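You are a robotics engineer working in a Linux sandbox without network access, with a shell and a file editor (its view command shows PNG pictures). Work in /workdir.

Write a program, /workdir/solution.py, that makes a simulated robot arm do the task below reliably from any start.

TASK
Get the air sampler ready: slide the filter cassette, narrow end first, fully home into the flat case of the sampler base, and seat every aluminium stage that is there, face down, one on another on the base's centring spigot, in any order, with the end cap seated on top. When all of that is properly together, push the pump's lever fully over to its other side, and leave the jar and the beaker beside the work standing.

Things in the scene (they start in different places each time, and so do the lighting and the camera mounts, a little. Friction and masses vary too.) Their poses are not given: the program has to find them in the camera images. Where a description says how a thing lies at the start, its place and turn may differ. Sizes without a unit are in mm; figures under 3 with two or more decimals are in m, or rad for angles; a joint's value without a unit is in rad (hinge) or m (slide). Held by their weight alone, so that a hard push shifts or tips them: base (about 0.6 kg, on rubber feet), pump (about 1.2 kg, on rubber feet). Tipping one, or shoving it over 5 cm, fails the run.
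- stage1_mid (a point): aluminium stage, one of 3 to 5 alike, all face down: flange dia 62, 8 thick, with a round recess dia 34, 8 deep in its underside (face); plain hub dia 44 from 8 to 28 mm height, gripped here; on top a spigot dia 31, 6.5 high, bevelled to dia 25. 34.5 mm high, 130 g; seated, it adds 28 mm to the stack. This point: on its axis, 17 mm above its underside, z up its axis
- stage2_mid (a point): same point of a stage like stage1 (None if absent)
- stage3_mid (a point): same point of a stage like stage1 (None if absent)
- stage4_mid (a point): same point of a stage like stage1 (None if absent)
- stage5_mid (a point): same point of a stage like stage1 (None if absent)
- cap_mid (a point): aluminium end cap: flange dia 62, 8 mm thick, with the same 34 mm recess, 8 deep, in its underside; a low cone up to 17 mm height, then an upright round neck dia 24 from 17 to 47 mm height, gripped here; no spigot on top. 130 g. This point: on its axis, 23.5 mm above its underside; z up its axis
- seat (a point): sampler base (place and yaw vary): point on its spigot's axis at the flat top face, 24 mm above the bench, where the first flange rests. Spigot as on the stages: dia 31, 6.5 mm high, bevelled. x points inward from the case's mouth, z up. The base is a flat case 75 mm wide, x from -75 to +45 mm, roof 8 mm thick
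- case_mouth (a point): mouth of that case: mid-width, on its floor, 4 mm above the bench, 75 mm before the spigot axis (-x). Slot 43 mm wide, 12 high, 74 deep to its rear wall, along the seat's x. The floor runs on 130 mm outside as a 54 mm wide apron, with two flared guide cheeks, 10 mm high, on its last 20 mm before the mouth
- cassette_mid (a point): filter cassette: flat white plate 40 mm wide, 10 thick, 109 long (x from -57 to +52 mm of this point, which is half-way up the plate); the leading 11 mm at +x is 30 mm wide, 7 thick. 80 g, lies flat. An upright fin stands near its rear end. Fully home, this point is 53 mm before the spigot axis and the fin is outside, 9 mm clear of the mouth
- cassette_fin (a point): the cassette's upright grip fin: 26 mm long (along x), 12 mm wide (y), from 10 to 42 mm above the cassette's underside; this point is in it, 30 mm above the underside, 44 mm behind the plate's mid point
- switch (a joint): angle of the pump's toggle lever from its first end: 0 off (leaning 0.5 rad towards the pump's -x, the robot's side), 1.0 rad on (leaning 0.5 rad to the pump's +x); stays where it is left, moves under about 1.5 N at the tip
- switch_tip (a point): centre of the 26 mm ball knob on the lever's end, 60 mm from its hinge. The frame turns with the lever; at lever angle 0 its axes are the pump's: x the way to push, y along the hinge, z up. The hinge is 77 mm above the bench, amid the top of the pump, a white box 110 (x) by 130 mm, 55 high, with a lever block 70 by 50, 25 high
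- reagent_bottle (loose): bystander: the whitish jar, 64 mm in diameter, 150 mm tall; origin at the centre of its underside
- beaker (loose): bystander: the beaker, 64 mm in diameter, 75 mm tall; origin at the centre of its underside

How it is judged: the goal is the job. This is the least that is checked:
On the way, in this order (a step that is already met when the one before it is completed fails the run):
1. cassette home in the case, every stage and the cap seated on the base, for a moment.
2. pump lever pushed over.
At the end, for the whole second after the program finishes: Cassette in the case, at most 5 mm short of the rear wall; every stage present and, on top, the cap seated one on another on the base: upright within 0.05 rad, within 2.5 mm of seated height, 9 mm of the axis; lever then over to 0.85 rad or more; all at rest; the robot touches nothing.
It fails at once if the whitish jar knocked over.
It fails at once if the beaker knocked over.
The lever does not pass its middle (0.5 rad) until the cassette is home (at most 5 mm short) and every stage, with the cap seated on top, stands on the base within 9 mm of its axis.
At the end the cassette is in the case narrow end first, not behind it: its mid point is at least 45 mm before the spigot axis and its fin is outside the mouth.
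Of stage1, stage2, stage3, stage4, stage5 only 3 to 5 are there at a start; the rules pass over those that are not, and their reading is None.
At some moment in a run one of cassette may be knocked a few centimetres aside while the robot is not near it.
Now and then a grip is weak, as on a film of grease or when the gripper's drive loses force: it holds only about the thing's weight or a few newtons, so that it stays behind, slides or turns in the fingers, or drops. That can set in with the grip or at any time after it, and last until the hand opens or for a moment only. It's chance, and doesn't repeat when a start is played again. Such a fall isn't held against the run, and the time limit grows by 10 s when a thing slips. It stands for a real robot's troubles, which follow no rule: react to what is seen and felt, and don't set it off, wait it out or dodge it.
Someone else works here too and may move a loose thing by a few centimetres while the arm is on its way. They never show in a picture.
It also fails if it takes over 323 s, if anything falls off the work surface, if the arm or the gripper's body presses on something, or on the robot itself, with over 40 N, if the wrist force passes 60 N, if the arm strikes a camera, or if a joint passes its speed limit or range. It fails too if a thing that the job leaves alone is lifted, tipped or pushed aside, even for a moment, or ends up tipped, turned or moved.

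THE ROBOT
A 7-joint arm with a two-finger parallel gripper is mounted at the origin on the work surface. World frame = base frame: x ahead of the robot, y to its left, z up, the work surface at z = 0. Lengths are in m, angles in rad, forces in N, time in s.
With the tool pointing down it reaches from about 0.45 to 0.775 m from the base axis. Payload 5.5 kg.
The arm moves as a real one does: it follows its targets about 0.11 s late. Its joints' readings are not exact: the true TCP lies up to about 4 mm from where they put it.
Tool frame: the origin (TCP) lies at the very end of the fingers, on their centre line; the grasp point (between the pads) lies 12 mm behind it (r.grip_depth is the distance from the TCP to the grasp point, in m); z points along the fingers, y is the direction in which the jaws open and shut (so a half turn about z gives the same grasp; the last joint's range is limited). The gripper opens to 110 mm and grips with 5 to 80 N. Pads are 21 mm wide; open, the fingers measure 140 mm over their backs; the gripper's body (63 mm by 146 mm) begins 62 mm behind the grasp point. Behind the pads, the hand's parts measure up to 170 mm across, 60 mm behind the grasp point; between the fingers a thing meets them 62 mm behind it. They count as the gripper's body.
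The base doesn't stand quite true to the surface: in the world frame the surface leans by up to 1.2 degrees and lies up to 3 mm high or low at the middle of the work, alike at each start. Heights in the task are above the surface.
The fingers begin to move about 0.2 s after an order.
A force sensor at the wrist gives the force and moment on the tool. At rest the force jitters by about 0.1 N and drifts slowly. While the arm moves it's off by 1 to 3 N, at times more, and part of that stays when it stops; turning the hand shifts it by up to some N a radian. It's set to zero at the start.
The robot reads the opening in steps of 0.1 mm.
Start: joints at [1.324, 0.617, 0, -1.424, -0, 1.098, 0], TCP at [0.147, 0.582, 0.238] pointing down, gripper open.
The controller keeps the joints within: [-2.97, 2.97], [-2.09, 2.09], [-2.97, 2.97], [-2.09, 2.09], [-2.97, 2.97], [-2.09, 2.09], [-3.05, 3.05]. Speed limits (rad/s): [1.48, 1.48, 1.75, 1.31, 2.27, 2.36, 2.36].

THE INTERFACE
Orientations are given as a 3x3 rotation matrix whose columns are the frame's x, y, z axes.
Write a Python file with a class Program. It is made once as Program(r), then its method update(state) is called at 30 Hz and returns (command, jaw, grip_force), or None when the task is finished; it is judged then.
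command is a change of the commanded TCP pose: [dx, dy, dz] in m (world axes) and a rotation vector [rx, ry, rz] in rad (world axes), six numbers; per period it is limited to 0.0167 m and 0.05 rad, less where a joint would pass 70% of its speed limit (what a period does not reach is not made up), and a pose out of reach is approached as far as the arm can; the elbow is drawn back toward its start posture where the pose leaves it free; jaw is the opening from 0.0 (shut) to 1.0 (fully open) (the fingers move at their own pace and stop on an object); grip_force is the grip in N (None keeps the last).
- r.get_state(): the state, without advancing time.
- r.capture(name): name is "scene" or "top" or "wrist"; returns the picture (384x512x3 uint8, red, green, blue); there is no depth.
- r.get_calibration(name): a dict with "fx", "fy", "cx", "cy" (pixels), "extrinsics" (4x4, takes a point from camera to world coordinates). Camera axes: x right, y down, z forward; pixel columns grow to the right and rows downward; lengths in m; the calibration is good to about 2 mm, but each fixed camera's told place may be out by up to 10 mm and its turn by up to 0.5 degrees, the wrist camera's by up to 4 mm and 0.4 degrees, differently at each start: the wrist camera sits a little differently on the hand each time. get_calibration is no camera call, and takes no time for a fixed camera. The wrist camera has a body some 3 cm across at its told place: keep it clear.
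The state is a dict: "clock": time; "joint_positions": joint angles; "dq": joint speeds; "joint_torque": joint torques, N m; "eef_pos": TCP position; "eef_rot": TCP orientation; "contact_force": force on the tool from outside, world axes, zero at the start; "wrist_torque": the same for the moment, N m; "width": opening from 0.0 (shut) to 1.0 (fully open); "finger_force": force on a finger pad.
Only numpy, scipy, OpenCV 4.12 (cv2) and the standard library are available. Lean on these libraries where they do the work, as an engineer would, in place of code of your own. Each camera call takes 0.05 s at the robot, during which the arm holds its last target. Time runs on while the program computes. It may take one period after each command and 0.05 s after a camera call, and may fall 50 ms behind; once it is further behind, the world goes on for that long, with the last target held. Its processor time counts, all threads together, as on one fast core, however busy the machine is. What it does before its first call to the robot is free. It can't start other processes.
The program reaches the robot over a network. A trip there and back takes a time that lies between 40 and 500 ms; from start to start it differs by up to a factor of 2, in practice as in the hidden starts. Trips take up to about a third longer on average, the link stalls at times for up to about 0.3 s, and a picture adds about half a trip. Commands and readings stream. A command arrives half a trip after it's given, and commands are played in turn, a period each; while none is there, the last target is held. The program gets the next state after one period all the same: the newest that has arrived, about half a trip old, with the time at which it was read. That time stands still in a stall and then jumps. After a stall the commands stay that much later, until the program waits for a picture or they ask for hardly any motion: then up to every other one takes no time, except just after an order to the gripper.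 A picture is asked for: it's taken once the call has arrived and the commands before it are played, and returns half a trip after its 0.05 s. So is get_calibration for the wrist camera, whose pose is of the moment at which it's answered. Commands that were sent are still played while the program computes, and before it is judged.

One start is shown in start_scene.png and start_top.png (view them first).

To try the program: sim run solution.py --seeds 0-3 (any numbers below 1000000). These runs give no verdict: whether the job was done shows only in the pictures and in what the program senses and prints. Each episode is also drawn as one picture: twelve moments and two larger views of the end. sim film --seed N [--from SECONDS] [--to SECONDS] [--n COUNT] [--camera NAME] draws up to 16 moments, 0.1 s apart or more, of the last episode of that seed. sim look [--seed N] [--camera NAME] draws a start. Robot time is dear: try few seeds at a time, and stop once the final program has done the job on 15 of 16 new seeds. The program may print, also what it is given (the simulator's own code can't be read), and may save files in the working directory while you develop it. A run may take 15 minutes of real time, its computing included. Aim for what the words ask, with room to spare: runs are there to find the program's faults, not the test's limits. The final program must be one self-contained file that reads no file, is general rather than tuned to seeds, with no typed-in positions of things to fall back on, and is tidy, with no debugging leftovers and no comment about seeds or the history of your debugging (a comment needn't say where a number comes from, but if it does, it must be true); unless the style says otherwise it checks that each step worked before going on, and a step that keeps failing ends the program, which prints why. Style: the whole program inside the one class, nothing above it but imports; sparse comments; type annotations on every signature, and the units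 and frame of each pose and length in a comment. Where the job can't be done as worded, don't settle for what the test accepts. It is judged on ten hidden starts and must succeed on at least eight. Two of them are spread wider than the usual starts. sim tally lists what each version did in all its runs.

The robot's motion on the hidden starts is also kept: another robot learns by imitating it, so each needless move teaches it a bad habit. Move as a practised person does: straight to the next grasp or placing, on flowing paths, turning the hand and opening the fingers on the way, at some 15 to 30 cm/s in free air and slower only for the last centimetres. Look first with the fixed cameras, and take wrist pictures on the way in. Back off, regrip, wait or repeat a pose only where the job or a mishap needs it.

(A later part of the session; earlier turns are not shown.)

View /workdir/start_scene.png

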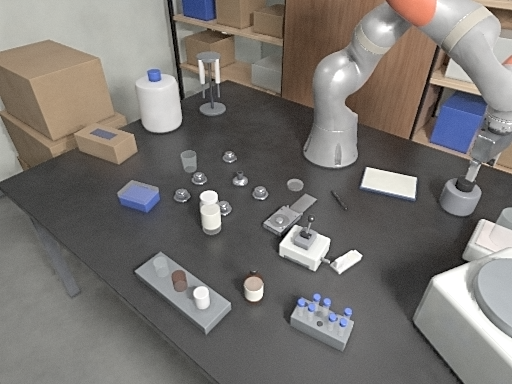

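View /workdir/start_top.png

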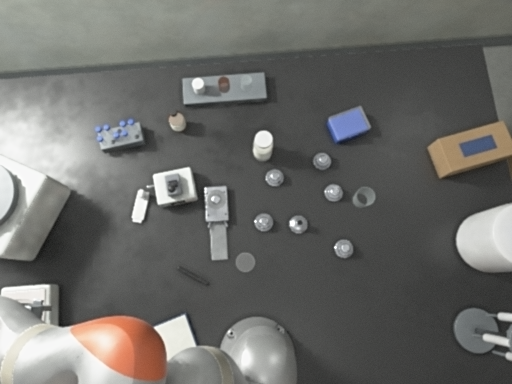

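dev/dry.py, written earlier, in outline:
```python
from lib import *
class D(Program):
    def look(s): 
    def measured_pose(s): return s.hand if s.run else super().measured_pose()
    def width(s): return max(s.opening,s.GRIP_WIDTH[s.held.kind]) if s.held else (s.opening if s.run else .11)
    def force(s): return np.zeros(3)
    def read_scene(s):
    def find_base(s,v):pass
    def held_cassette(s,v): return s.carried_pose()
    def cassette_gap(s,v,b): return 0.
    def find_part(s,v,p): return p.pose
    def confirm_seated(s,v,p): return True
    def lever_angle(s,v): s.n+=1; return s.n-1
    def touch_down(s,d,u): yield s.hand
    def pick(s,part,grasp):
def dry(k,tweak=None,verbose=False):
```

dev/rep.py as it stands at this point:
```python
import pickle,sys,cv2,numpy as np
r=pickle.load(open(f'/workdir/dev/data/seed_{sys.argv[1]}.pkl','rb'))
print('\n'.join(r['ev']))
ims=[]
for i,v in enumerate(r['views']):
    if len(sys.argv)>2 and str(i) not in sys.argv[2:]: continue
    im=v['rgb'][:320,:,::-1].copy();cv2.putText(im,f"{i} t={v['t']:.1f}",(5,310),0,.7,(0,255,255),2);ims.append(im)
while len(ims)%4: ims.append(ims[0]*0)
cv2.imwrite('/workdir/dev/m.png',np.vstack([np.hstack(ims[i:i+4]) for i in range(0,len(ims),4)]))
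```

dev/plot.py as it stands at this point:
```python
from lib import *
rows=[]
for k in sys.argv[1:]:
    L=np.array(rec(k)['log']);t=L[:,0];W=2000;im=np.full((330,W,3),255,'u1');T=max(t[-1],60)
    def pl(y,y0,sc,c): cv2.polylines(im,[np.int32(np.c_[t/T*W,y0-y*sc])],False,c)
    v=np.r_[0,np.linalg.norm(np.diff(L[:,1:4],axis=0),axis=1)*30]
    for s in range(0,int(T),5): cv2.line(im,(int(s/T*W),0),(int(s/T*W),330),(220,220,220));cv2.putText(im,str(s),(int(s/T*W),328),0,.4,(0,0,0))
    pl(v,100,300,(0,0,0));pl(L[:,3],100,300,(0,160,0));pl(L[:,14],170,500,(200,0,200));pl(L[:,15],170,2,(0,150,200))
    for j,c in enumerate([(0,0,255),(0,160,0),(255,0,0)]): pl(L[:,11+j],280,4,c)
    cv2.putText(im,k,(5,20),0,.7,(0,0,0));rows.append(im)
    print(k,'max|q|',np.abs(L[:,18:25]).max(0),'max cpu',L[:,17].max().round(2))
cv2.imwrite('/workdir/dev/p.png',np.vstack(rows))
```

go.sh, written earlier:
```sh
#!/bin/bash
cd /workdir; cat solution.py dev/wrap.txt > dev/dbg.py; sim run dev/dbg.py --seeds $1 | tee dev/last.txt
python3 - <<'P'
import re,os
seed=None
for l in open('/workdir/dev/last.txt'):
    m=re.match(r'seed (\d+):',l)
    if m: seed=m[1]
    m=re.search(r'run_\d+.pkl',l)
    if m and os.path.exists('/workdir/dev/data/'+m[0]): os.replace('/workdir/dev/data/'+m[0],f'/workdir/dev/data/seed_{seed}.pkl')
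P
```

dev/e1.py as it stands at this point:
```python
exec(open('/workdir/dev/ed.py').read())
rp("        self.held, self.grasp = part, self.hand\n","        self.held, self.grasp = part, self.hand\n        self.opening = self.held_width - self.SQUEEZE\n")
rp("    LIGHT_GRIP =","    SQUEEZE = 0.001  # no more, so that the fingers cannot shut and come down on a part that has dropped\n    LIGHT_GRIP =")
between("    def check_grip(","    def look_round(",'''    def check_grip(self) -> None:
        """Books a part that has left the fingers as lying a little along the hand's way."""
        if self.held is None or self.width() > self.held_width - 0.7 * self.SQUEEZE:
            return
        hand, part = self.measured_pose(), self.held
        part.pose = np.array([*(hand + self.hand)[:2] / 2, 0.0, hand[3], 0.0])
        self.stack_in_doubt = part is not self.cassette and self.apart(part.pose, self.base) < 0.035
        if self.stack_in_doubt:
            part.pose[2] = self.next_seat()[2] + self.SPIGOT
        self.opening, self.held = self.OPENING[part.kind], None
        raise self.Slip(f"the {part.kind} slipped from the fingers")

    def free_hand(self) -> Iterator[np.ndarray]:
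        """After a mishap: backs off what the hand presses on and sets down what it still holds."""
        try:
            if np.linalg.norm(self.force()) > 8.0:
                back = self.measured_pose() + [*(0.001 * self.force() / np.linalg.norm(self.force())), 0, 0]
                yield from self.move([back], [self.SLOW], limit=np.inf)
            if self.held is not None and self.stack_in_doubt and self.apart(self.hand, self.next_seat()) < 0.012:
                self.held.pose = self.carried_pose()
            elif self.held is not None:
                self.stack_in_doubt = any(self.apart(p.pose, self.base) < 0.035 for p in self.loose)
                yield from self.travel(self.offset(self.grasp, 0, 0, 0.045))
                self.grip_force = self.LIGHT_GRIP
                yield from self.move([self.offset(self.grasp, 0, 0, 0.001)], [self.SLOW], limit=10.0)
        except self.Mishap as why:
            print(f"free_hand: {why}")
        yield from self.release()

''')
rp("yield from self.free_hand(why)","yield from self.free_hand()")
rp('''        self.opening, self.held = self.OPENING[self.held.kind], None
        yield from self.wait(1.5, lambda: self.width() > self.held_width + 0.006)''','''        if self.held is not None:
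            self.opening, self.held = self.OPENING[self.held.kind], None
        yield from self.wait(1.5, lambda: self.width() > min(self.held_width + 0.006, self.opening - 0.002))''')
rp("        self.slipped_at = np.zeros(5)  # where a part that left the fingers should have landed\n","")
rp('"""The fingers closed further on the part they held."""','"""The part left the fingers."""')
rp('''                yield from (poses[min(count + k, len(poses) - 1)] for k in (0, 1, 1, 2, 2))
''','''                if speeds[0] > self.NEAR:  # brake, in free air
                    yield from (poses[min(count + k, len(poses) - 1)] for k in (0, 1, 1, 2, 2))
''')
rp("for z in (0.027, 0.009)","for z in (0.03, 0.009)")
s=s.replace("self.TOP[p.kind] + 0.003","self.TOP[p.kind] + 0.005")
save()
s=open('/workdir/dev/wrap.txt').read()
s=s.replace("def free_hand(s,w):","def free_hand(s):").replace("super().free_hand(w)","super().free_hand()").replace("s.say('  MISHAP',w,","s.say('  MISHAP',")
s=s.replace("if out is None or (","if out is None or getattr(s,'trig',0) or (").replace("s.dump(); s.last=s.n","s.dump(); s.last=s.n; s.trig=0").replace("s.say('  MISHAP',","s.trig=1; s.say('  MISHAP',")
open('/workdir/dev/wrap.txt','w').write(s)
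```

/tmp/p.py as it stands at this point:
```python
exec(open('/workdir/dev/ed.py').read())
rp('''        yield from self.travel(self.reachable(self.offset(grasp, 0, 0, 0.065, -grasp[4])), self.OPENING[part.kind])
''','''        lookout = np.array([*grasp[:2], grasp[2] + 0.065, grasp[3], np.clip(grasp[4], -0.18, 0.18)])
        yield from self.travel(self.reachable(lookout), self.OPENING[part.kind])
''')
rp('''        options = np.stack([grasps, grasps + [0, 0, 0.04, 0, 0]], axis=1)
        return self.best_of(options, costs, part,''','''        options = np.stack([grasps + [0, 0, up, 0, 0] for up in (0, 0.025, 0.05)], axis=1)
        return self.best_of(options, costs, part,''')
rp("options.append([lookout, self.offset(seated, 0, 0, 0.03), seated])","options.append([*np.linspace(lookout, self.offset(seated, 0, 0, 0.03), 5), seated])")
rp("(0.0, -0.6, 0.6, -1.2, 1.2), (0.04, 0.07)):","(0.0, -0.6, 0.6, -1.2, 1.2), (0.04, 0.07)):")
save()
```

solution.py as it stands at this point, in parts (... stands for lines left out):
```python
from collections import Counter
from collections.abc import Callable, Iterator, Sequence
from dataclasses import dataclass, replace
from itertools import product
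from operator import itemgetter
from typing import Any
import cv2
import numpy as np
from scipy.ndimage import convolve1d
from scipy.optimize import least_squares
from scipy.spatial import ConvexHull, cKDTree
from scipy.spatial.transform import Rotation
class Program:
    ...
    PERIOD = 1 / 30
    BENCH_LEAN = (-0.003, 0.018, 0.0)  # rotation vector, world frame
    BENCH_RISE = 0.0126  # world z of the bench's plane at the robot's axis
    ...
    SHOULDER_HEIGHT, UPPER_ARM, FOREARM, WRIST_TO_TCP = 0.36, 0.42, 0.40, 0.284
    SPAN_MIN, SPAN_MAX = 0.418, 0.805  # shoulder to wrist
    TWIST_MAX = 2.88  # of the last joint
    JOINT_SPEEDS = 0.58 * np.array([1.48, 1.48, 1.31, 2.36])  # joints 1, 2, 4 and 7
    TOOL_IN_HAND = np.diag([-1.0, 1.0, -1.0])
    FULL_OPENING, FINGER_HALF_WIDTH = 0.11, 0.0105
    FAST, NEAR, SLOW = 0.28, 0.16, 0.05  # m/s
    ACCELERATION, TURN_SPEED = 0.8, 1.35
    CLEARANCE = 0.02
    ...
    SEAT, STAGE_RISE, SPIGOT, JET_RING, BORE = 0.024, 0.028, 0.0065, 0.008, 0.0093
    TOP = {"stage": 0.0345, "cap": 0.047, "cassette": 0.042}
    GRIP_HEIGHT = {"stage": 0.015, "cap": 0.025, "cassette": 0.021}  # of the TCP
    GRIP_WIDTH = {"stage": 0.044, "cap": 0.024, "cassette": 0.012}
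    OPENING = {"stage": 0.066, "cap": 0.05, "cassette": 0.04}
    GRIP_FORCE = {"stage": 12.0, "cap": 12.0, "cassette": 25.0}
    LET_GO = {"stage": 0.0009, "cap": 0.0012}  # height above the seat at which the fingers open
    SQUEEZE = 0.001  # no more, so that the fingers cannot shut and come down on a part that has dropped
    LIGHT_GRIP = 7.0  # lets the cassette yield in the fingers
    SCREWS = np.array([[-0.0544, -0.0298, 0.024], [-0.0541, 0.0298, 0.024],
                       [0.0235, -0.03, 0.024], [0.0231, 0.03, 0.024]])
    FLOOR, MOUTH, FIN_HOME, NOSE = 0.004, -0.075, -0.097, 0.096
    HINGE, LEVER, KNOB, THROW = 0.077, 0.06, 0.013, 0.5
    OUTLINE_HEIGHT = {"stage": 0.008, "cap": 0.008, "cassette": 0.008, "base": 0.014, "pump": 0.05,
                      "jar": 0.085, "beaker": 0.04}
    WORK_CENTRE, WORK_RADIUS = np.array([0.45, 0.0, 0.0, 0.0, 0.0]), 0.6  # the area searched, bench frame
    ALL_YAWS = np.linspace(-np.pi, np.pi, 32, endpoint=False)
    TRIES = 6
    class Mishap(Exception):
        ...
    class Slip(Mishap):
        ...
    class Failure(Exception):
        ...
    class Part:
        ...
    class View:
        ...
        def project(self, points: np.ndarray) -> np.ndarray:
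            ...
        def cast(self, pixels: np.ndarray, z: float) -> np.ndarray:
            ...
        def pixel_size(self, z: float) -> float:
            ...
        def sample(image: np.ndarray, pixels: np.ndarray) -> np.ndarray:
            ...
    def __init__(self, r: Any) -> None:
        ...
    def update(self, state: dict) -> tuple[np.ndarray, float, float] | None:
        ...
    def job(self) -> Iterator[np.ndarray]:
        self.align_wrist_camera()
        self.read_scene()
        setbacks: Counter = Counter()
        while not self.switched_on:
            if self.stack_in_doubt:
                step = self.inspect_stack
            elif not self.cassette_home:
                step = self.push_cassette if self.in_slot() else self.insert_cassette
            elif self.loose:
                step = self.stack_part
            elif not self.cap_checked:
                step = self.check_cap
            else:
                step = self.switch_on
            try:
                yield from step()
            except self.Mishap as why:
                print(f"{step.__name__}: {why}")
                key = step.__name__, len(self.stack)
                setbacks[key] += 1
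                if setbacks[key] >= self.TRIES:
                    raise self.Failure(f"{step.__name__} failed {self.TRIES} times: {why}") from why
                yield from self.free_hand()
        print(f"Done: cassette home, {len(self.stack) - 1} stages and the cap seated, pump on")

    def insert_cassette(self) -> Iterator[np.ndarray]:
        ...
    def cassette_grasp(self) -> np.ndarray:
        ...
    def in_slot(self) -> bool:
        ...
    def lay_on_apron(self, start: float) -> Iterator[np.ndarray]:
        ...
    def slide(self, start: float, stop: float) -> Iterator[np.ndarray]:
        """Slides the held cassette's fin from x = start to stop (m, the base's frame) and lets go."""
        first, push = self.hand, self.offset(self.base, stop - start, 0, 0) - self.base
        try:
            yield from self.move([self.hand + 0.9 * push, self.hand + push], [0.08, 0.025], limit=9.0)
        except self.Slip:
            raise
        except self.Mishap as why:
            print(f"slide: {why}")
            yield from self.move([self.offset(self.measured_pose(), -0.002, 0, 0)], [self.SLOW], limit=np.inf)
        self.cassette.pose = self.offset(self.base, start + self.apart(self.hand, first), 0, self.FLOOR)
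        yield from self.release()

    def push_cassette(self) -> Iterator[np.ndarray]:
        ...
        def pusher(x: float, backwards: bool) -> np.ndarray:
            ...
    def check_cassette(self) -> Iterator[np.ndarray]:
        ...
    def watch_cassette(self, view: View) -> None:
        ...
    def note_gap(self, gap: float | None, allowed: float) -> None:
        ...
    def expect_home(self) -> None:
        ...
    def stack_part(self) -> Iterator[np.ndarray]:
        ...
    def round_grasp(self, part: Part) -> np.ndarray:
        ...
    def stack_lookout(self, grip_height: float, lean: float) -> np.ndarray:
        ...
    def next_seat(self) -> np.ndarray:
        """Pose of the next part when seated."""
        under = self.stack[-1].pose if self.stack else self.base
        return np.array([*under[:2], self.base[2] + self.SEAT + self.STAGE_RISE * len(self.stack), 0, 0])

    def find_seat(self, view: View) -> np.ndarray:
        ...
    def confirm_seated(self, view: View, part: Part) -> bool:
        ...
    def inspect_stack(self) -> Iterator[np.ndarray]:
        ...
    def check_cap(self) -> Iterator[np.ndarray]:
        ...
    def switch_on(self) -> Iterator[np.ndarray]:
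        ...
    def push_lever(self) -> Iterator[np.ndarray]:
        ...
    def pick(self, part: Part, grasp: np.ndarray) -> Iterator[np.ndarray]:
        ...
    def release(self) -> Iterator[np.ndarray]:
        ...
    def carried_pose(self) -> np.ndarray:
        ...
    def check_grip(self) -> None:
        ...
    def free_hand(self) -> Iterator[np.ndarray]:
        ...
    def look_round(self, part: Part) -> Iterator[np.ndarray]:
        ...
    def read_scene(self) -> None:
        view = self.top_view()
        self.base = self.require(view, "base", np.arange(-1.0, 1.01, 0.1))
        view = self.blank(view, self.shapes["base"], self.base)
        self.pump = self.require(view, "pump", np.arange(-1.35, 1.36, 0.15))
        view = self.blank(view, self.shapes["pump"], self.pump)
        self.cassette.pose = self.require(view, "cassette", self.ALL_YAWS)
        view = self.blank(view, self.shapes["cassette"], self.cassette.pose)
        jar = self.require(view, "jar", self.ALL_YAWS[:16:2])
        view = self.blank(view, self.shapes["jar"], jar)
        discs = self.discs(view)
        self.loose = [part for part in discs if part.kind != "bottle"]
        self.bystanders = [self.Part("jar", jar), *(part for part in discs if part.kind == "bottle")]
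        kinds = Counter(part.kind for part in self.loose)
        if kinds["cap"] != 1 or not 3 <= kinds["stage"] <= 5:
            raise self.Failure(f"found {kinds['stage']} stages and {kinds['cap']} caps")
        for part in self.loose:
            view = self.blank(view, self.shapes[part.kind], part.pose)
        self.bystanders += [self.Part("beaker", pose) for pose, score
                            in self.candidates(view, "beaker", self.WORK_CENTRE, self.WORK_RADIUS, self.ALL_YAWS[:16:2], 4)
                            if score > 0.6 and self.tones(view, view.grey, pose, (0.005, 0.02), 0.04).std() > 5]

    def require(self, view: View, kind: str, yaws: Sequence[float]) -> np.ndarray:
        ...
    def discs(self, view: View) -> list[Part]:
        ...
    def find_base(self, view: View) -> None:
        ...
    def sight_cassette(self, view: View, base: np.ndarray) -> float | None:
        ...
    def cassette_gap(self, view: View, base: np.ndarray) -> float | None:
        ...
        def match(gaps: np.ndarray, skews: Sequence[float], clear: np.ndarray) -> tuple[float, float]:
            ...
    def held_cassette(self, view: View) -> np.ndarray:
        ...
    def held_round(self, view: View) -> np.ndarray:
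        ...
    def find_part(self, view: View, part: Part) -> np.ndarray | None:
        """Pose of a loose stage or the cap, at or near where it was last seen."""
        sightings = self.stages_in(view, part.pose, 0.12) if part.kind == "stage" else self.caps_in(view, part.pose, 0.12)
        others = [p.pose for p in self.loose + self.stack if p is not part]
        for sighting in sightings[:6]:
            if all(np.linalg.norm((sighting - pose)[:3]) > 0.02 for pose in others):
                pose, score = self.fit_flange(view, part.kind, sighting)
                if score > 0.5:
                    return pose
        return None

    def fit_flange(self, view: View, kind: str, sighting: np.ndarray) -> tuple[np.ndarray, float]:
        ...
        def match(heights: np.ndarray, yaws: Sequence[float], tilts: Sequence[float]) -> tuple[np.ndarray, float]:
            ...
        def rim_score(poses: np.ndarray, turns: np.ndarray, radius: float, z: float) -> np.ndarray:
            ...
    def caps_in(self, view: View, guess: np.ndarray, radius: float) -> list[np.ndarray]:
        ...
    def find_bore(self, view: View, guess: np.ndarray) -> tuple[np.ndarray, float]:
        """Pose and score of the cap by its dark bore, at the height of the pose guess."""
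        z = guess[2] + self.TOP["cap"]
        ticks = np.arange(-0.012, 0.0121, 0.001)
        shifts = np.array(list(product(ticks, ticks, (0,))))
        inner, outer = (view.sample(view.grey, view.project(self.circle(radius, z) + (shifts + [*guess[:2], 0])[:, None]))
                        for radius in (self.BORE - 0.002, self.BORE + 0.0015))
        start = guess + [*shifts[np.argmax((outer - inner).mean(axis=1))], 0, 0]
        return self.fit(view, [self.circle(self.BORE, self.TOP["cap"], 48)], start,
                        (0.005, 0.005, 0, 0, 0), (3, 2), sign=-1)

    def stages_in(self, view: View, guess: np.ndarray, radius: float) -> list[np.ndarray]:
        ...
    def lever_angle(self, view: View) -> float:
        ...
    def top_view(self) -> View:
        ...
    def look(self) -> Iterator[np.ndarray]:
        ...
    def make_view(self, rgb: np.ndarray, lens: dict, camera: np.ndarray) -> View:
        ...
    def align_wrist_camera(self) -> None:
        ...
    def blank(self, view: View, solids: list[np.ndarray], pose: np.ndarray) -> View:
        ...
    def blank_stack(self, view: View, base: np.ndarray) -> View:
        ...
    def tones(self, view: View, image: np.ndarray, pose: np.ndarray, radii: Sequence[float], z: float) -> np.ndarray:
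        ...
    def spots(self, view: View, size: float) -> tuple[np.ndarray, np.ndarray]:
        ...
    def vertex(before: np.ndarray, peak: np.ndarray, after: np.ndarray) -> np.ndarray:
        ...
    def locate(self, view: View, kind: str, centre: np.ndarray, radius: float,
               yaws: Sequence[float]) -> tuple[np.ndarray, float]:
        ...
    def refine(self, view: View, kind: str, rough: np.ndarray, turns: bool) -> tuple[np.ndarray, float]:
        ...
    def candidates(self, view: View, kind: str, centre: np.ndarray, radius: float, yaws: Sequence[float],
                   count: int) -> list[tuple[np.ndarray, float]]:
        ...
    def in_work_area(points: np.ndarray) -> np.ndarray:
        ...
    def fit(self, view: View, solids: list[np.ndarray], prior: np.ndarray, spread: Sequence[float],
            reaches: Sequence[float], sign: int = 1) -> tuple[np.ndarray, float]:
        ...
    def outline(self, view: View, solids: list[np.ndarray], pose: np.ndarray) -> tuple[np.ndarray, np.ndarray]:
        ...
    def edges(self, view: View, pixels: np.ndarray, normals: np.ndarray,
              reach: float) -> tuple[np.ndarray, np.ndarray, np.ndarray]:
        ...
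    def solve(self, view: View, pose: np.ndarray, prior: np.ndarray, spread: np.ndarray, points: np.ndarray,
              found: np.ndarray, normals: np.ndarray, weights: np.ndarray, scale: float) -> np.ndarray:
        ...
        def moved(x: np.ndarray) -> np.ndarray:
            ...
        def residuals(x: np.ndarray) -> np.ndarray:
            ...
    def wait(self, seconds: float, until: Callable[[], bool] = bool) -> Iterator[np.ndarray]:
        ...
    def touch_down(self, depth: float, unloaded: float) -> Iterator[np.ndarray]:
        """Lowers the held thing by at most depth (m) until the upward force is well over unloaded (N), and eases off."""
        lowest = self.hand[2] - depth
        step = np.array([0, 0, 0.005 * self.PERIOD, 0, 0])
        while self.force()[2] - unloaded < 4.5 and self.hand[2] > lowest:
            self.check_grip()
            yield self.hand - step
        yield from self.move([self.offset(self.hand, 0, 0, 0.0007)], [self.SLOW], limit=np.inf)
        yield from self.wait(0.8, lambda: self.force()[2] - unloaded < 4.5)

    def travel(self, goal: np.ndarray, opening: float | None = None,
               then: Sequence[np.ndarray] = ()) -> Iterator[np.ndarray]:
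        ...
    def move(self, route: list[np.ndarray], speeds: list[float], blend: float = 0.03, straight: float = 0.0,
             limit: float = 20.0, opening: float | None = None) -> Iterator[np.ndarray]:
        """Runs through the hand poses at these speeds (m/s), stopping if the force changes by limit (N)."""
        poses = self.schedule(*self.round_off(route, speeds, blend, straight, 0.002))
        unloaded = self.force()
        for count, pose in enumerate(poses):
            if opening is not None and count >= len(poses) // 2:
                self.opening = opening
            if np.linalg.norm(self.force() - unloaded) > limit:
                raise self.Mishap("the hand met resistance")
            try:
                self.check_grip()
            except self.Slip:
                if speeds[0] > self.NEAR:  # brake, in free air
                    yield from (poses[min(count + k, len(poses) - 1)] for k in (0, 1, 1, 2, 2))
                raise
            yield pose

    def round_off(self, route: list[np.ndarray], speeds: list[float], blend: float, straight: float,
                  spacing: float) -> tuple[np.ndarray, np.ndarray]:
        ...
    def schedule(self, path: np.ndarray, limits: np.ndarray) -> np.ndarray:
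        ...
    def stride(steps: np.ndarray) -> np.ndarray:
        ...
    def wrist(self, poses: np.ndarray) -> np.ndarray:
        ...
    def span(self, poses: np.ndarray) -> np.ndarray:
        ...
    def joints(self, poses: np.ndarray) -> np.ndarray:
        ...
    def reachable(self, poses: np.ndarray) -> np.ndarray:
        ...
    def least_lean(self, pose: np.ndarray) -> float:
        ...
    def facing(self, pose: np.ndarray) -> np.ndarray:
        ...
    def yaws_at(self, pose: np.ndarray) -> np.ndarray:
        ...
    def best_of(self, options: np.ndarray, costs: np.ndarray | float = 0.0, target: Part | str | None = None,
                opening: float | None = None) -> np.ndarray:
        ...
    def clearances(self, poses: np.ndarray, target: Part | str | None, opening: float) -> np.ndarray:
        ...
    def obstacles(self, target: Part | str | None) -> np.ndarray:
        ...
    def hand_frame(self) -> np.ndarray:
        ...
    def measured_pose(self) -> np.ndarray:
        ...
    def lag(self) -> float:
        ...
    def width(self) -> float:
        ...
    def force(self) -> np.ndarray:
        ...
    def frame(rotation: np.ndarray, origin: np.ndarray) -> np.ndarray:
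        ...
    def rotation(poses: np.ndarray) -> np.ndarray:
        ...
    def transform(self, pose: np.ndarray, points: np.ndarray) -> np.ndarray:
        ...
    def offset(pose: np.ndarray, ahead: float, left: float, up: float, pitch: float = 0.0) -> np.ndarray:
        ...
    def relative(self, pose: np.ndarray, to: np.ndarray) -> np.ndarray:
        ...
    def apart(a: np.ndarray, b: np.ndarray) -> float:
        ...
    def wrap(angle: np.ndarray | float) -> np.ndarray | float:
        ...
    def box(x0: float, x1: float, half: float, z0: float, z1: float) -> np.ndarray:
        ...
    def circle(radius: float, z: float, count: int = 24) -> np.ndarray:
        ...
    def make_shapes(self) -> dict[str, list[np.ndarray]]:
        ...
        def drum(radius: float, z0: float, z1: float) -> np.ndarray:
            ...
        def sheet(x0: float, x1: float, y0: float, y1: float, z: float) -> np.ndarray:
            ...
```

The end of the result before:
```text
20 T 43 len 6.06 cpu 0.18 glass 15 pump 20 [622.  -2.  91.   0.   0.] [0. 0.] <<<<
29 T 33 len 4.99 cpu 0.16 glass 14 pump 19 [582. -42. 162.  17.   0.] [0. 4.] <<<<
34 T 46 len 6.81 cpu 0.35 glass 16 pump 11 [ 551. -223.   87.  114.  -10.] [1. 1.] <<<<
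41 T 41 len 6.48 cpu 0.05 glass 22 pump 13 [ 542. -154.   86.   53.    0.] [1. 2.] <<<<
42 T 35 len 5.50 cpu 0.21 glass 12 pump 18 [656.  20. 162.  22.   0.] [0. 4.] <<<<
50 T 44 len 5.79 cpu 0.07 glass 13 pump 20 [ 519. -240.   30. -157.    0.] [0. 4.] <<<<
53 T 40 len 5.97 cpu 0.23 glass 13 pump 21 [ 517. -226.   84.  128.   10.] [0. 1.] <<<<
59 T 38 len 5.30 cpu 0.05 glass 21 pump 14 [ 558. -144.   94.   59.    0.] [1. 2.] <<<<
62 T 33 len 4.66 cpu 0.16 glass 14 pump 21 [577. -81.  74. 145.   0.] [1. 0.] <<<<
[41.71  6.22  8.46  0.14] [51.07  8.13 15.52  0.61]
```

```bash
cd /workdir/dev; cat > dry3.py <<'P'
from dry import *
import dry as M,io,contextlib
class E(D):
    done=False;worst=1
    def sight_cassette(s,v,b):
        if not s.done and len(s.stack)>=min(LV,len(s.stack)+len(s.loose)): s.done=True; return .04
        return 0.
    def push_cassette(s):
        for p in super().push_cassette():
            posts=s.obstacles(s.cassette);g=s.clearances(p[None],s.cassette,s.width())[0]
            tall=posts[:,2]>.05
            if g[tall].min()<s.worst and len(s.stack) and s.apart(p,s.base)>.045: s.worst=g[tall].min();s.at=(mm(s.relative(p,s.base)).round(),(posts[tall][g[tall].argmin()]*1e3).round())
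            yield p
M.D=E
for LV in (0,2,3,9):
  for k in range(64):
    with contextlib.redirect_stdout(io.StringIO()): P,L,c=dry(k)
    if P.worst<.013 or L[:,5].min()<.011: print(LV,k,round(P.worst*1e3),round(L[:,5].min()*1e3),P.at)
P
python3 dry3.py
```

```text
2 2 13 21 (array([-139.,    0.,   24.,    0.,    8.]), array([508.,  87., 115.,  22.]))
3 14 13 20 (array([-46.,   7., 156.,  20.,   0.]), array([645., -48., 143.,  22.]))
3 22 10 19 (array([-141.,   -0.,   24.,    0.,    5.]), array([532.,   4., 123.,  31.]))
3 27 13 20 (array([-141.,   -0.,   24.,    0.,    4.]), array([537.,  59., 123.,  31.]))
3 49 13 15 (array([-46.,   7., 156.,  20.,   0.]), array([669., -27., 143.,  22.]))
9 22 10 19 (array([-141.,   -0.,   24.,    0.,    5.]), array([532.,   4., 123.,  31.]))
9 27 13 20 (array([-141.,   -0.,   24.,    0.,    4.]), array([537.,  59., 123.,  31.]))
```

```bash
cd /workdir; python3 - <<'P'
import cv2,pickle,numpy as np,subprocess
T=[pickle.load(open(f'/workdir/dev/data/start_{k}.pkl','rb'))['top'] for k in range(64)]
for seed in range(28,52):
    p=subprocess.run(['sim','look','--seed',str(seed),'--camera','top'],capture_output=True,text=True).stdout.split()[-1]
    im=cv2.resize(cv2.imread(p),(512,384))[:,:,::-1].astype(float)
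    print(seed,np.argmin([np.abs(t-im).mean() for t in T]),end='; ')
P
```

```text
28 28; 29 30; 30 29; 31 31; 32 32; 33 34; 34 33; 35 35; 36 36; 37 38; 38 37; 39 39; 40 40; 41 42; 42 43; 43 41; 44 44; 45 46; 46 45; 47 47; 48 48; 49 51; 50 49; 51 50;
```

```bash
cd /workdir; sed -i 's/if out is None or getattr/if out is None or s.n%150==0 or getattr/' dev/wrap.txt; for s in 27 33 41; do dev/go.sh $s-$s | grep -v -e drawn -e run_ -e printed; done; cd dev; for k in 27 33 41; do python3 rep.py $k | grep -e seated -e 'release' | cut -c1-110; done; python3 plot.py 27 33 41
```

View /workdir/dev/p.png

```text
seed 27: ran (50.13 s, 0.35 s of it while the program computed)
  peaks (forces smoothed over 0.04 s; joint_speed as a share of its limit): {'wrist_N': 14.08, 'joint_speed': 0.58}; upsets: ['cassette was moved 32 mm at 2.1 s']
    Done: cassette home, 3 stages and the cap seated, pump on
1 run
seed 33: ran (62.03 s, 0.48 s of it while the program computed)
  peaks (forces smoothed over 0.04 s; joint_speed as a share of its limit): {'wrist_N': 14.58, 'joint_speed': 0.58}; upsets: ['cassette was moved 18 mm at 2.8 s', 'cassette knocked at 19.3 s']
    Done: cassette home, 5 stages and the cap seated, pump on
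1 run
seed 41: ran (48.68 s, 0.33 s of it while the program computed)
  peaks (forces smoothed over 0.04 s; joint_speed as a share of its limit): {'wrist_N': 13.52, 'joint_speed': 0.57}; upsets: ['cassette was moved 15 mm at 1.4 s']
    Done: cassette home, 3 stages and the cap seated, pump on
1 run
10.2   release [610.2   2.7  26.5  -4.1   0. ] F [-0.7  0.   2. ]
18.1   release [707.   -4.1  44.8  85.9  -4.6] F [ 0.2 -0.5 -0.5]
24.3   seated True [ 0.7 -1.2] axis [ 0.7 -1.2] [array([ 0.5, -1. ,  0.9])]
25.5   release [707.6  -4.7  69.   55.9   0. ] F [-0.1  0.1 -1.4]
32.7   seated True [ 0.3 -0.2] axis [ 1.  -1.4] [array([ 0.1, -0.1,  0.7])]
34.0   release [707.7  -5.   96.6  55.9   0. ] F [-0.3 -0.1 -1.8]
41.2   seated True [ 0.4 -0.4] axis [ 1.4 -1.8] [array([ 0.4, -0.4,  0.1])]
42.5   release [708.1  -5.2 139.8  25.9   0. ] F [-0.6 -0.  -1.8]
43.8   seated True [-0.2 -0. ] axis [ 1.2 -1.8] 0.9279768657161598
11.1   release [503.9 -20.3  34.3  -6.3   0. ] F [-0.6  2.3  0. ]
17.9   release [599.5 -28.2  41.1  83.2   0. ] F [-0.2 -0.  -1.5]
23.9   seated True [-0.4 -0.5] axis [-0.4 -0.5] [array([ 0.2, -0.5, -1.5])]
25.2   release [599.1 -28.9  67.4  98.2 -10.3] F [ 0.1 -0.1 -1.7]
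30.7   seated True [ 0.3 -0.5] axis [-0. -1.] [array([ 0.2, -0.4,  0.6])]
31.8   release [599.3 -29.2  96.6  53.2   0. ] F [-0.2  0.1 -1.8]
37.8   seated True [ 0.3 -0.7] axis [ 0.3 -1.6] [array([ 0.2, -0.6,  0.7])]
39.0   release [599.9 -29.6 124.8  23.2   0. ] F [ 0.1 -0.1 -1.7]
44.8   seated True [ 0.2 -0.2] axis [ 0.4 -1.8] [array([ 0.1, -0.2,  0.3])]
46.0   release [600.1 -29.7 153.   23.2   0. ] F [ 0.2 -0.1 -1.6]
52.5   seated True [0.4 0.4] axis [ 0.8 -1.4] [array([ 0.5,  0.4, -1. ])]
53.8   release [600.4 -29.5 191.6  53.2   0. ] F [-0.  -0.3 -2.1]
55.5   seated True [-0.3 -0.2] axis [ 0.6 -1.6] 0.9650452769844162
10.5   release [572.1   0.9  24.1   7.2   0. ] F [ 0.5 -0.4 -0.4]
18.3   release [669.1  13.   42.7  82.3   0. ] F [-0.4 -0.4 -1.5]
24.5   seated True [ 0.2 -0.6] axis [ 0.2 -0.6] [array([ 0.2, -0.6, -0. ])]
25.6   release [669.   12.1  68.1  52.3   0. ] F [-0.2 -0.1 -1.5]
32.6   seated True [-0.1 -0.9] axis [ 0.1 -1.5] [array([-0.2, -0.8,  0.4])]
33.7   release [669.   11.5  96.5  52.3   0. ] F [-0.4 -0.2 -1.8]
39.8   seated True [-0.1 -0.9] axis [-0.  -2.3] [array([-0.1, -0.9, -0.1])]
41.0   release [669.   10.9 135.9  22.3   0. ] F [-0.1 -0.1 -1.8]
42.2   seated True [-0.7 -0.4] axis [-0.8 -2.7] 0.9685931572198353
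27 max|q| [1.32 1.12 0.23 2.04 0.21 1.24 1.93] max cpu 1.24
33 max|q| [1.32 1.07 0.52 2.04 0.51 1.22 2.8 ] max cpu 1.27
41 max|q| [1.32 1.04 0.29 2.08 0.26 1.15 1.87] max cpu 1.14
```

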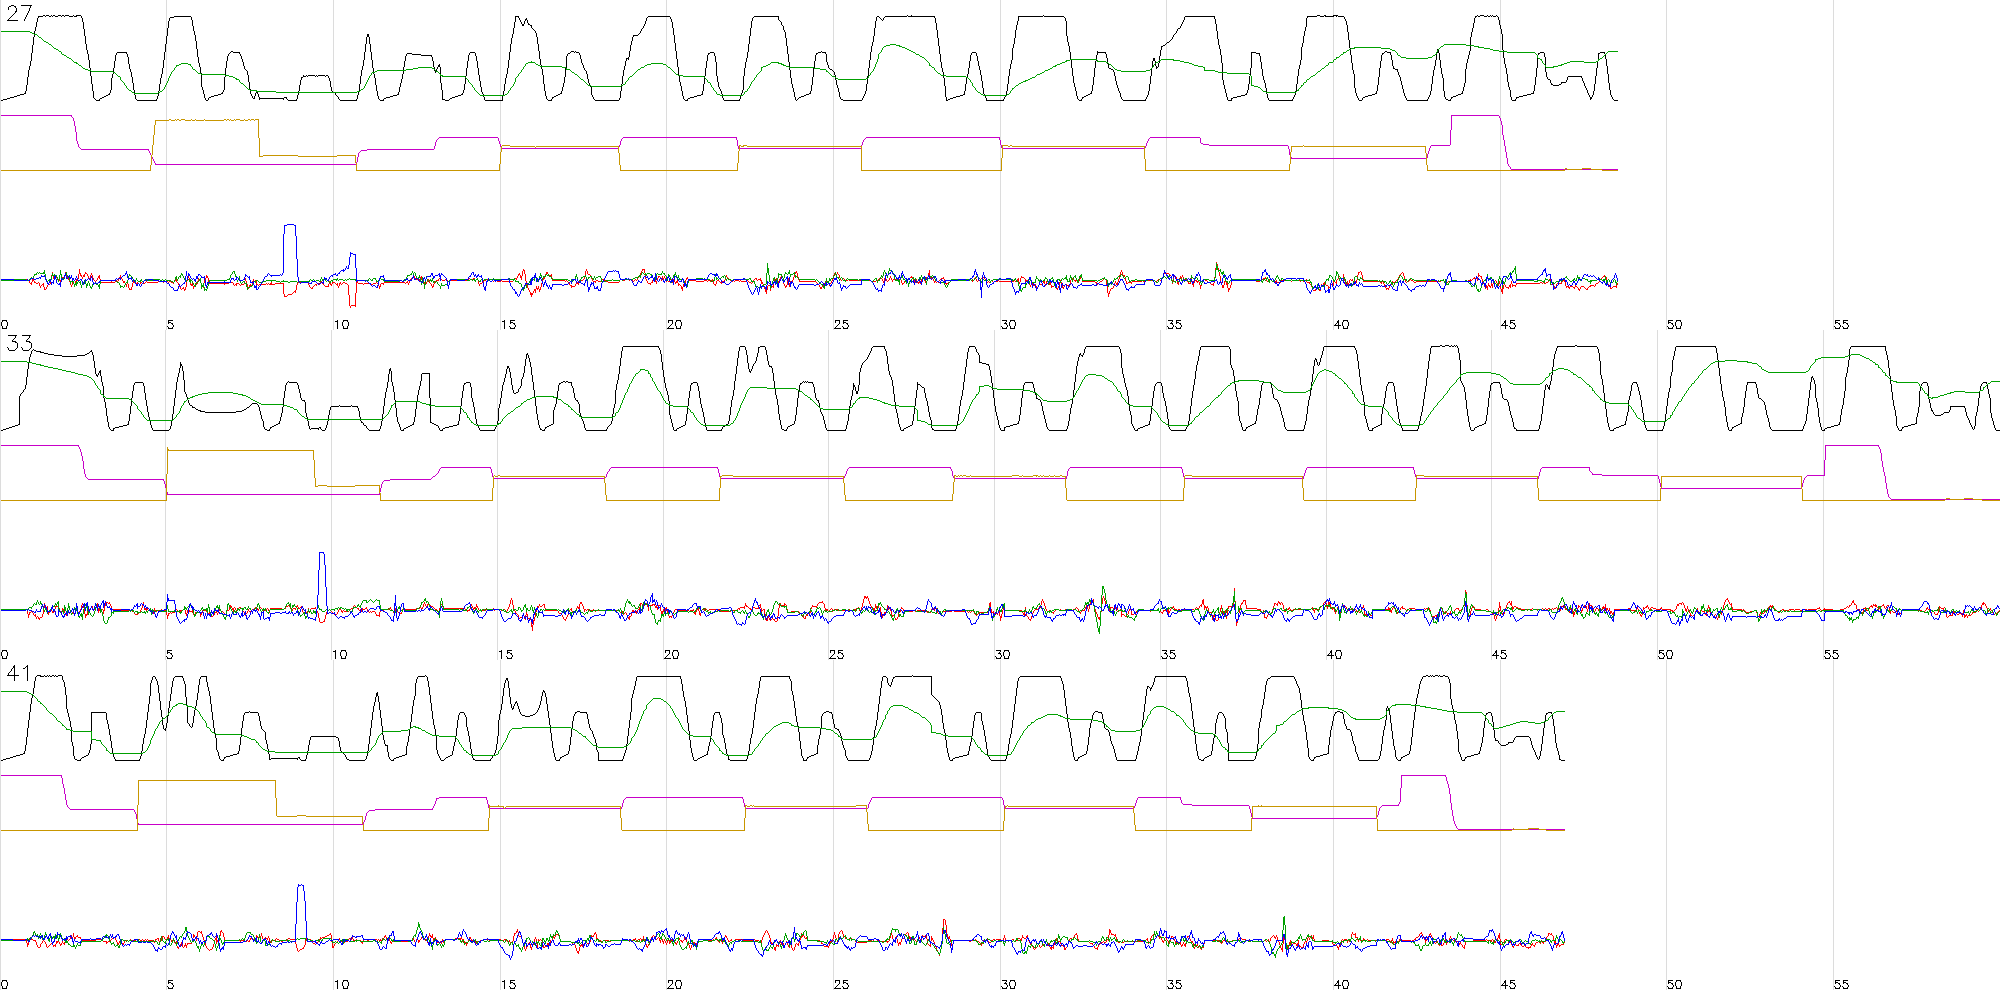

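```bash
cd /workdir && cat > /tmp/p.py <<'P'
exec(open('/workdir/dev/ed.py').read())
rp('''        except self.Slip:
            raise
        except self.Mishap as why:
            print(f"slide: {why}")''','''        except self.Mishap as why:
            print(f"slide: {why}")''')
rp('''        self.cassette.pose = self.offset(self.base, start + self.apart(self.hand, first), 0, self.FLOOR)
''','''        slid = 0.0 if self.held is None else self.apart(self.hand, first)
        self.cassette.pose = self.offset(self.base, start + slid, 0, self.FLOOR)
''')
rp('''        """Pose of the next part when seated."""
        under = self.stack[-1].pose if self.stack else self.base
        return np.array([*under[:2], self.base[2]''','''        """Pose of the next part when seated, using the spigot's play to get back towards the base's axis."""
        under = self.stack[-1].pose if self.stack else self.base
        centre = under[:2] + np.clip(0.3 * (self.base - under)[:2], -0.0007, 0.0007)
        return np.array([*centre, self.base[2]''')
rp('''        self.bystanders += [self.Part("beaker", pose) for pose, score
                            in self.candidates(view, "beaker", self.WORK_CENTRE, self.WORK_RADIUS, self.ALL_YAWS[:16:2], 4)
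''','''        glasses = self.candidates(view, "beaker", self.WORK_CENTRE, self.WORK_RADIUS, self.ALL_YAWS[:16:2], 4)
        self.bystanders += [self.Part("beaker", pose) for pose, score in glasses
''')
rp('''        sightings = self.stages_in(view, part.pose, 0.12) if part.kind == "stage" else self.caps_in(view, part.pose, 0.12)
''','''        sightings = (self.stages_in if part.kind == "stage" else self.caps_in)(view, part.pose, 0.12)
''')
rp('''        inner, outer = (view.sample(view.grey, view.project(self.circle(radius, z) + (shifts + [*guess[:2], 0])[:, None]))
''','''        centres = (shifts + [*guess[:2], 0])[:, None]
        inner, outer = (view.sample(view.grey, view.project(centres + self.circle(radius, z)))
''')
rp('''"""Lowers the held thing by at most depth (m) until the upward force is well over unloaded (N), and eases off."""''','''"""Lowers the held thing by at most depth (m) until the upward force passes unloaded (N), and eases off."""''')
save()
P
python3 /tmp/p.py; awk 'length>120{print FILENAME": "FNR": "length}' solution.py; python3 - <<'P'
import ast,re
s=open('/workdir/solution.py').read();t=ast.parse(s)
print([type(n).__name__ for n in t.body])
for n in ast.walk(t):
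    if isinstance(n,ast.FunctionDef):
        if n.returns is None or any(a.annotation is None and a.arg!='self' for a in n.args.args): print('unannotated',n.name)
        if len(re.findall(r'\b'+n.name+r'\b',s))<2: print('unused',n.name)
for c in set(re.findall(r'\b[A-Z][A-Z_]{2,}\b',s)):
    if len(re.findall(r'\b'+c+r'\b',s))<2: print('once',c)
for n in t.body[:-1]:
    for a in n.names:
        m=a.asname or a.name
        if len(re.findall(r'\b'+m+r'\b',s))<2: print('import',m)
P
python3 -m pyflakes solution.py 2>&1 | head; sed -n 160,420p solution.py
```

```text
['ImportFrom', 'ImportFrom', 'ImportFrom', 'ImportFrom', 'ImportFrom', 'ImportFrom', 'Import', 'Import', 'ImportFrom', 'ImportFrom', 'ImportFrom', 'ImportFrom', 'ClassDef']
unused __init__
unused update
once TM_CCORR
once ZYX
once INTER_LINEAR
            except self.Mishap as why:
                print(f"{step.__name__}: {why}")
                key = step.__name__, len(self.stack)
                setbacks[key] += 1
                if setbacks[key] >= self.TRIES:
                    raise self.Failure(f"{step.__name__} failed {self.TRIES} times: {why}") from why
                yield from self.free_hand()
        print(f"Done: cassette home, {len(self.stack) - 1} stages and the cap seated, pump on")

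    def insert_cassette(self) -> Iterator[np.ndarray]:
        part = self.cassette
        grasp = self.cassette_grasp()
        lookout = self.reachable(self.offset(grasp, 0.15 * grasp[4], 0, 0.075))
        yield from self.travel(lookout, self.OPENING["cassette"])
        view = yield from self.look()
        pose, score = self.locate(view, "cassette", part.pose, 0.11, self.ALL_YAWS)
        if score < 0.65:
            yield from self.look_round(part)
            raise self.Mishap("the cassette was not where it was expected")
        part.pose = pose
        if self.in_slot():
            return
        yield from self.pick(part, self.cassette_grasp())
        part.pose[3] = self.grasp[3]  # the jaws square it to the hand
        start = self.MOUTH - self.NOSE - 0.006
        yield from self.lay_on_apron(start)
        if self.stack:  # it stands where the wrist camera would end up
            yield from self.slide(start, self.FIN_HOME - 0.05)
            return
        yield from self.slide(start, self.FIN_HOME - 0.0003)
        yield from self.check_cassette()

    def cassette_grasp(self) -> np.ndarray:
        """Hand pose on the fin, leaning as much as it takes to reach the apron too."""
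        on_apron = self.offset(self.base, self.MOUTH - self.NOSE - 0.012, 0, 0.05)
        grasp = self.facing(self.offset(self.cassette.pose, 0, 0, self.GRIP_HEIGHT["cassette"]))
        wanted = self.least_lean(on_apron)
        grasps = np.array([[*grasp[:2], grasp[2] + up, grasp[3], lean]
                           for up, lean in product((0, 0.008), wanted + np.arange(-0.5, 0.41, 0.01))
                           if -0.3 < lean < 0.45])
        costs = (np.maximum(wanted - grasps[:, 4], 0) + 0.2 * np.abs(grasps[:, 4] - wanted)
                 + 4 * (grasps[:, 2] - grasp[2]))
        options = np.stack([grasps, grasps + [0, 0, 0.04, 0, 0]], axis=1)
        return self.best_of(options, costs, self.cassette, self.OPENING["cassette"])

    def in_slot(self) -> bool:
        """Whether the cassette lies on the apron with its nose in or at the mouth."""
        x, y, z, yaw, _ = self.relative(self.cassette.pose, self.base)
        return (abs(y) < 0.005 and abs(yaw) < 0.08 and z < 0.012
                and self.MOUTH - self.NOSE - 0.002 < x < self.FIN_HOME + 0.01)

    def lay_on_apron(self, start: float) -> Iterator[np.ndarray]:
        """Sets the held cassette down with its fin at x = start (m) in the base's frame."""
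        lean = max(self.hand[4], self.least_lean(self.offset(self.base, start - 0.006, 0, 0.05)))
        lookouts = [self.reachable(self.facing(self.offset(self.base, start + 0.01 + 0.13 * lean, y, z, lean)))
                    for y, z in product((-0.072, 0.072), (0.085, 0.11, 0.135))]
        yield from self.travel(self.best_of(np.array(lookouts)[:, None]))
        view = yield from self.look()
        carried = self.held_cassette(view)
        self.find_base(self.blank(view, self.shapes["cassette"], carried))

        # The nose lands first if it hangs low; the apron then turns the cassette level in the fingers.
        droop = max(carried[4], 0.0)
        pivot = self.transform(self.hand, np.array([0, 0, 0.011]))
        arm = self.rotation(carried).T @ (pivot - self.transform(carried, np.array([self.NOSE, 0, 0])))
        poses = []
        for pitch in np.linspace(droop, 0, 2 + int(droop / 0.15)):
            nose = self.offset(self.base, start + self.NOSE, 0, self.FLOOR + 0.001, pitch)
            pose = self.hand.copy()
            pose[3] += self.wrap(self.base[3] - carried[3])
            pose[:3] = self.transform(nose, arm) - self.rotation(pose) @ [0, 0, 0.011]
            poses.append(pose)
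        above, unloaded = self.offset(poses[0], 0, 0, 0.035), self.force()[2]
        yield from self.move([above, poses[0]] if droop > 0.03 else [above, poses[-1]], [self.NEAR, 0.1])
        self.grip_force = self.LIGHT_GRIP
        if droop > 0.03:
            yield from self.move(poses[1:], [self.SLOW] * (len(poses) - 1))
        yield from self.touch_down(0.007, unloaded)

    def slide(self, start: float, stop: float) -> Iterator[np.ndarray]:
        """Slides the held cassette's fin from x = start to stop (m, the base's frame) and lets go."""
        first, push = self.hand, self.offset(self.base, stop - start, 0, 0) - self.base
        try:
            yield from self.move([self.hand + 0.9 * push, self.hand + push], [0.08, 0.025], limit=9.0)
        except self.Mishap as why:
            print(f"slide: {why}")
            yield from self.move([self.offset(self.measured_pose(), -0.002, 0, 0)], [self.SLOW], limit=np.inf)
        slid = 0.0 if self.held is None else self.apart(self.hand, first)
        self.cassette.pose = self.offset(self.base, start + slid, 0, self.FLOOR)
        yield from self.release()

    def push_cassette(self) -> Iterator[np.ndarray]:
        """Pushes a cassette that sticks out of the slot home with the shut fingers."""
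        def pusher(x: float, backwards: bool) -> np.ndarray:
            """Hand pose that touches the rear of the fin when that is at x (m, the base's frame)."""
            pose = self.offset(self.base, x - 0.013 - self.FINGER_HALF_WIDTH, 0, self.FLOOR + 0.02)
            lean = self.least_lean(self.offset(pose, -0.008, 0, 0.03))
            turned = self.facing(pose + [0, 0, 0, np.pi * backwards, -lean if backwards else lean])
            skew = abs(np.sin(turned[3] - pose[3]))
            return turned + self.offset(pose, -0.007 * skew - 0.022 * np.tan(lean), 0, 0) - pose

        start = self.relative(self.cassette.pose, self.base)[0] - 0.012
        stops = np.linspace(start, self.FIN_HOME - 0.0003, 5)
        routes = np.array([[pusher(x, backwards) for x in stops] for backwards in (False, True)])
        routes[:, :, 3] = routes[:, -1:, 3]
        clear = self.clearances(routes[0], self.cassette, 0.0)[:, self.obstacles(self.cassette)[:, 2] > 0.05]
        route = routes[int(clear.min() < 0.01)]
        above = self.reachable(self.offset(route[0], 0, 0, 0.04))
        yield from self.travel(above, 0.0, then=[route[0]])
        yield from self.move(list(route[1:]), [self.SLOW] * 3 + [0.03], limit=9.0)
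        self.cassette.pose = self.offset(self.base, self.FIN_HOME, 0, self.FLOOR)
        yield from self.move([self.reachable(route[-1] + 0.006 / (stops[-1] - stops[-2]) * (route[-2] - route[-1]))],
                             [self.SLOW], limit=np.inf)
        if self.stack:
            self.cassette_home, self.cap_checked = True, False  # the next looks at the stack take in the cassette
        else:
            yield from self.check_cassette()

    def check_cassette(self) -> Iterator[np.ndarray]:
        lookout = self.offset(self.cassette.pose, 0.01, 0, 0.091)
        lookout[4] = self.least_lean(lookout)
        yield from self.travel(self.facing(lookout), self.OPENING["cassette"])
        view = yield from self.look()
        self.find_base(view)
        gap = self.cassette_gap(view, self.base)
        self.note_gap(0.085 if gap is None else gap, 0.0025)
        self.expect_home()

    def watch_cassette(self, view: View) -> None:
        """Checks that the cassette is still home, in this wrist View or else with the top camera."""
        gap = self.sight_cassette(view, self.base)
        if gap is None:
            view = self.top_view()
            base, score = self.locate(self.blank_stack(view, self.base - self.top_error), "base",
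                                      self.base - self.top_error, 0.03, self.base[3] + np.array([-0.02, 0.02]))
            gap = self.sight_cassette(view, base) if score > 0.6 else None
        self.note_gap(gap, 0.0035)
        self.expect_home()

    def note_gap(self, gap: float | None, allowed: float) -> None:
        """Books the cassette, if it was seen, as gap (m) short of the rear wall; up to allowed (m) it is home."""
        if gap is not None:
            self.cassette.pose = self.offset(self.base, self.FIN_HOME - gap, 0, self.FLOOR)
            self.cassette_home = gap < allowed

    def expect_home(self) -> None:
        if not self.cassette_home:
            gap = self.FIN_HOME - self.relative(self.cassette.pose, self.base)[0]
            raise self.Mishap(f"the cassette is {1000 * gap:.0f} mm short of home")

    def stack_part(self) -> Iterator[np.ndarray]:
        part = min(self.loose, key=lambda p: (p.pose[2] < self.SEAT, p.kind == "cap", self.apart(p.pose, self.base)))
        grasp = self.round_grasp(part)
        lookout = np.array([*grasp[:2], grasp[2] + 0.065, grasp[3], np.clip(grasp[4], -0.18, 0.18)])
        yield from self.travel(self.reachable(lookout), self.OPENING[part.kind])
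        view = yield from self.look()
        pose = self.find_part(view, part)
        if pose is None:
            yield from self.look_round(part)
            raise self.Mishap(f"the {part.kind} was not where it was expected")
        part.pose = pose
        grasp = self.round_grasp(part)
        yield from self.pick(part, grasp)
        part.pose[3:] = grasp[3], pose[4] * np.cos(grasp[3] - pose[3])  # the jaws take out the rest of a tilt

        yield from self.travel(self.stack_lookout(self.GRIP_HEIGHT[part.kind], grasp[4] - part.pose[4]))
        view = yield from self.look()
        carried = self.held_round(view)
        view = self.blank(view, self.shapes[part.kind], carried)
        seat = self.find_seat(view)
        self.note_gap(self.sight_cassette(view, self.base), 0.0018)
        seated = self.hand + [*(seat - carried)[:3], 0, 0] + [0, 0, self.LET_GO[part.kind], 0, 0]
        unloaded = self.force()
        above, near = (self.offset(seated, 0, 0, z) for z in (0.03, 0.009))
        self.stack_in_doubt = True
        yield from self.move([above, near, seated], [self.NEAR, 0.1, self.SLOW], blend=0.018, limit=15.0)
        yield from self.wait(0.8, lambda: self.lag() < 0.0004 or np.linalg.norm(self.force() - unloaded) > 8.0)
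        self.stack_in_doubt = np.linalg.norm(self.force() - unloaded) > 4.0
        part.pose = seat
        yield from self.release()
        if not self.stack_in_doubt:
            self.loose.remove(part)
            self.stack.append(part)

    def round_grasp(self, part: Part) -> np.ndarray:
        """Hand pose on a stage or the cap, clear of its neighbours and little turned."""
        spot = self.transform(part.pose, np.array([0, 0, self.GRIP_HEIGHT[part.kind]]))
        grasps = np.array([[*spot, yaw, lean] for yaw in self.yaws_at(spot) for lean in (0, 0.08, -0.08, 0.18, -0.18)])
        tilt, turn = part.pose[4], grasps[:, 3] - part.pose[3]
        to_base = np.arctan2(*(self.base[:2] - spot[:2])[::-1])
        costs = (0.5 * np.abs(grasps[:, 4]) + 0.015 * np.abs(self.wrap(grasps[:, 3] - to_base))
                 + 2.0 * np.abs(tilt * np.sin(turn)))
        grasps[:, 4] += tilt * np.cos(turn)
        options = np.stack([grasps + [0, 0, up, 0, 0] for up in (0, 0.025, 0.05)], axis=1)
        return self.best_of(options, costs, part, self.OPENING[part.kind])

    def stack_lookout(self, grip_height: float, lean: float) -> np.ndarray:
        """Hand pose beside and above the stack, best with the camera over it, turned to suit the placing."""
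        seat = self.next_seat()
        options, costs = [], []
        for yaw, side, z in product(self.yaws_at(seat), (0.0, -0.6, 0.6, -1.2, 1.2), (0.04, 0.07)):
            seated = np.array([*seat[:2], seat[2] + grip_height, yaw, lean])
            lookout = self.offset(seated, -0.07 * np.cos(side), 0.07 * np.sin(side), z)
            options.append([*np.linspace(lookout, self.offset(seated, 0, 0, 0.03), 5), seated])
            costs.append(np.linalg.norm((lookout - seated)[:3]) + 0.07 * abs(side))
        return self.best_of(np.array(options), np.array(costs), "stack")

    def next_seat(self) -> np.ndarray:
        """Pose of the next part when seated, using the spigot's play to get back towards the base's axis."""
        under = self.stack[-1].pose if self.stack else self.base
        centre = under[:2] + np.clip(0.3 * (self.base - under)[:2], -0.0007, 0.0007)
        return np.array([*centre, self.base[2] + self.SEAT + self.STAGE_RISE * len(self.stack), 0, 0])

    def find_seat(self, view: View) -> np.ndarray:
        """Pose of the next part when seated, after checking the one below it."""
        if not self.stack:
            self.find_base(view)
        elif not self.confirm_seated(view, self.stack[-1]):
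            self.loose.append(self.stack.pop())
            self.stack_in_doubt = True
            raise self.Mishap("the top stage does not look seated")
        return self.next_seat()

    def confirm_seated(self, view: View, part: Part) -> bool:
        """Whether the part stands at its pose on the stack; if so the pose is refined."""
        if part.kind == "cap":
            pose, score = self.find_bore(view, part.pose)
            seen = [pose] if score > 0.6 else []
        else:
            seen = [p for p in self.stages_in(view, part.pose, 0.02) if abs(p[2] - part.pose[2]) < 0.004]
        if not seen:
            return False
        top = np.array([0, 0, self.TOP[part.kind]])
        centre = view.cast(view.project(seen[0][:3] + top), part.pose[2] + top[2])
        if self.apart(centre, part.pose) > 0.0035:
            return False
        part.pose = np.array([*centre[:2], *part.pose[2:]])
        return True

    def inspect_stack(self) -> Iterator[np.ndarray]:
        """Finds out, with the hand empty, whether the loose part nearest the stack is seated on it."""
        part = min(self.loose, key=lambda p: self.apart(p.pose, self.base))
        yield from self.travel(self.stack_lookout(0.03, 0.0))
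        view = yield from self.look()
        before = self.base
        self.find_base(view)
        if self.apart(self.base, before) < 0.003:
            self.base = before
        for below in self.stack:
            below.pose = below.pose + [*(self.base - before)[:3], 0, 0]
        self.stack_in_doubt = False
        part.pose = self.next_seat()
        if self.confirm_seated(view, part):
            self.loose.remove(part)
            self.stack.append(part)
            return
        for z in (part.pose[2], self.SEAT / 2):
            part.pose[2] = z
            pose = self.find_part(view, part)
            if pose is not None:
                part.pose = pose
```

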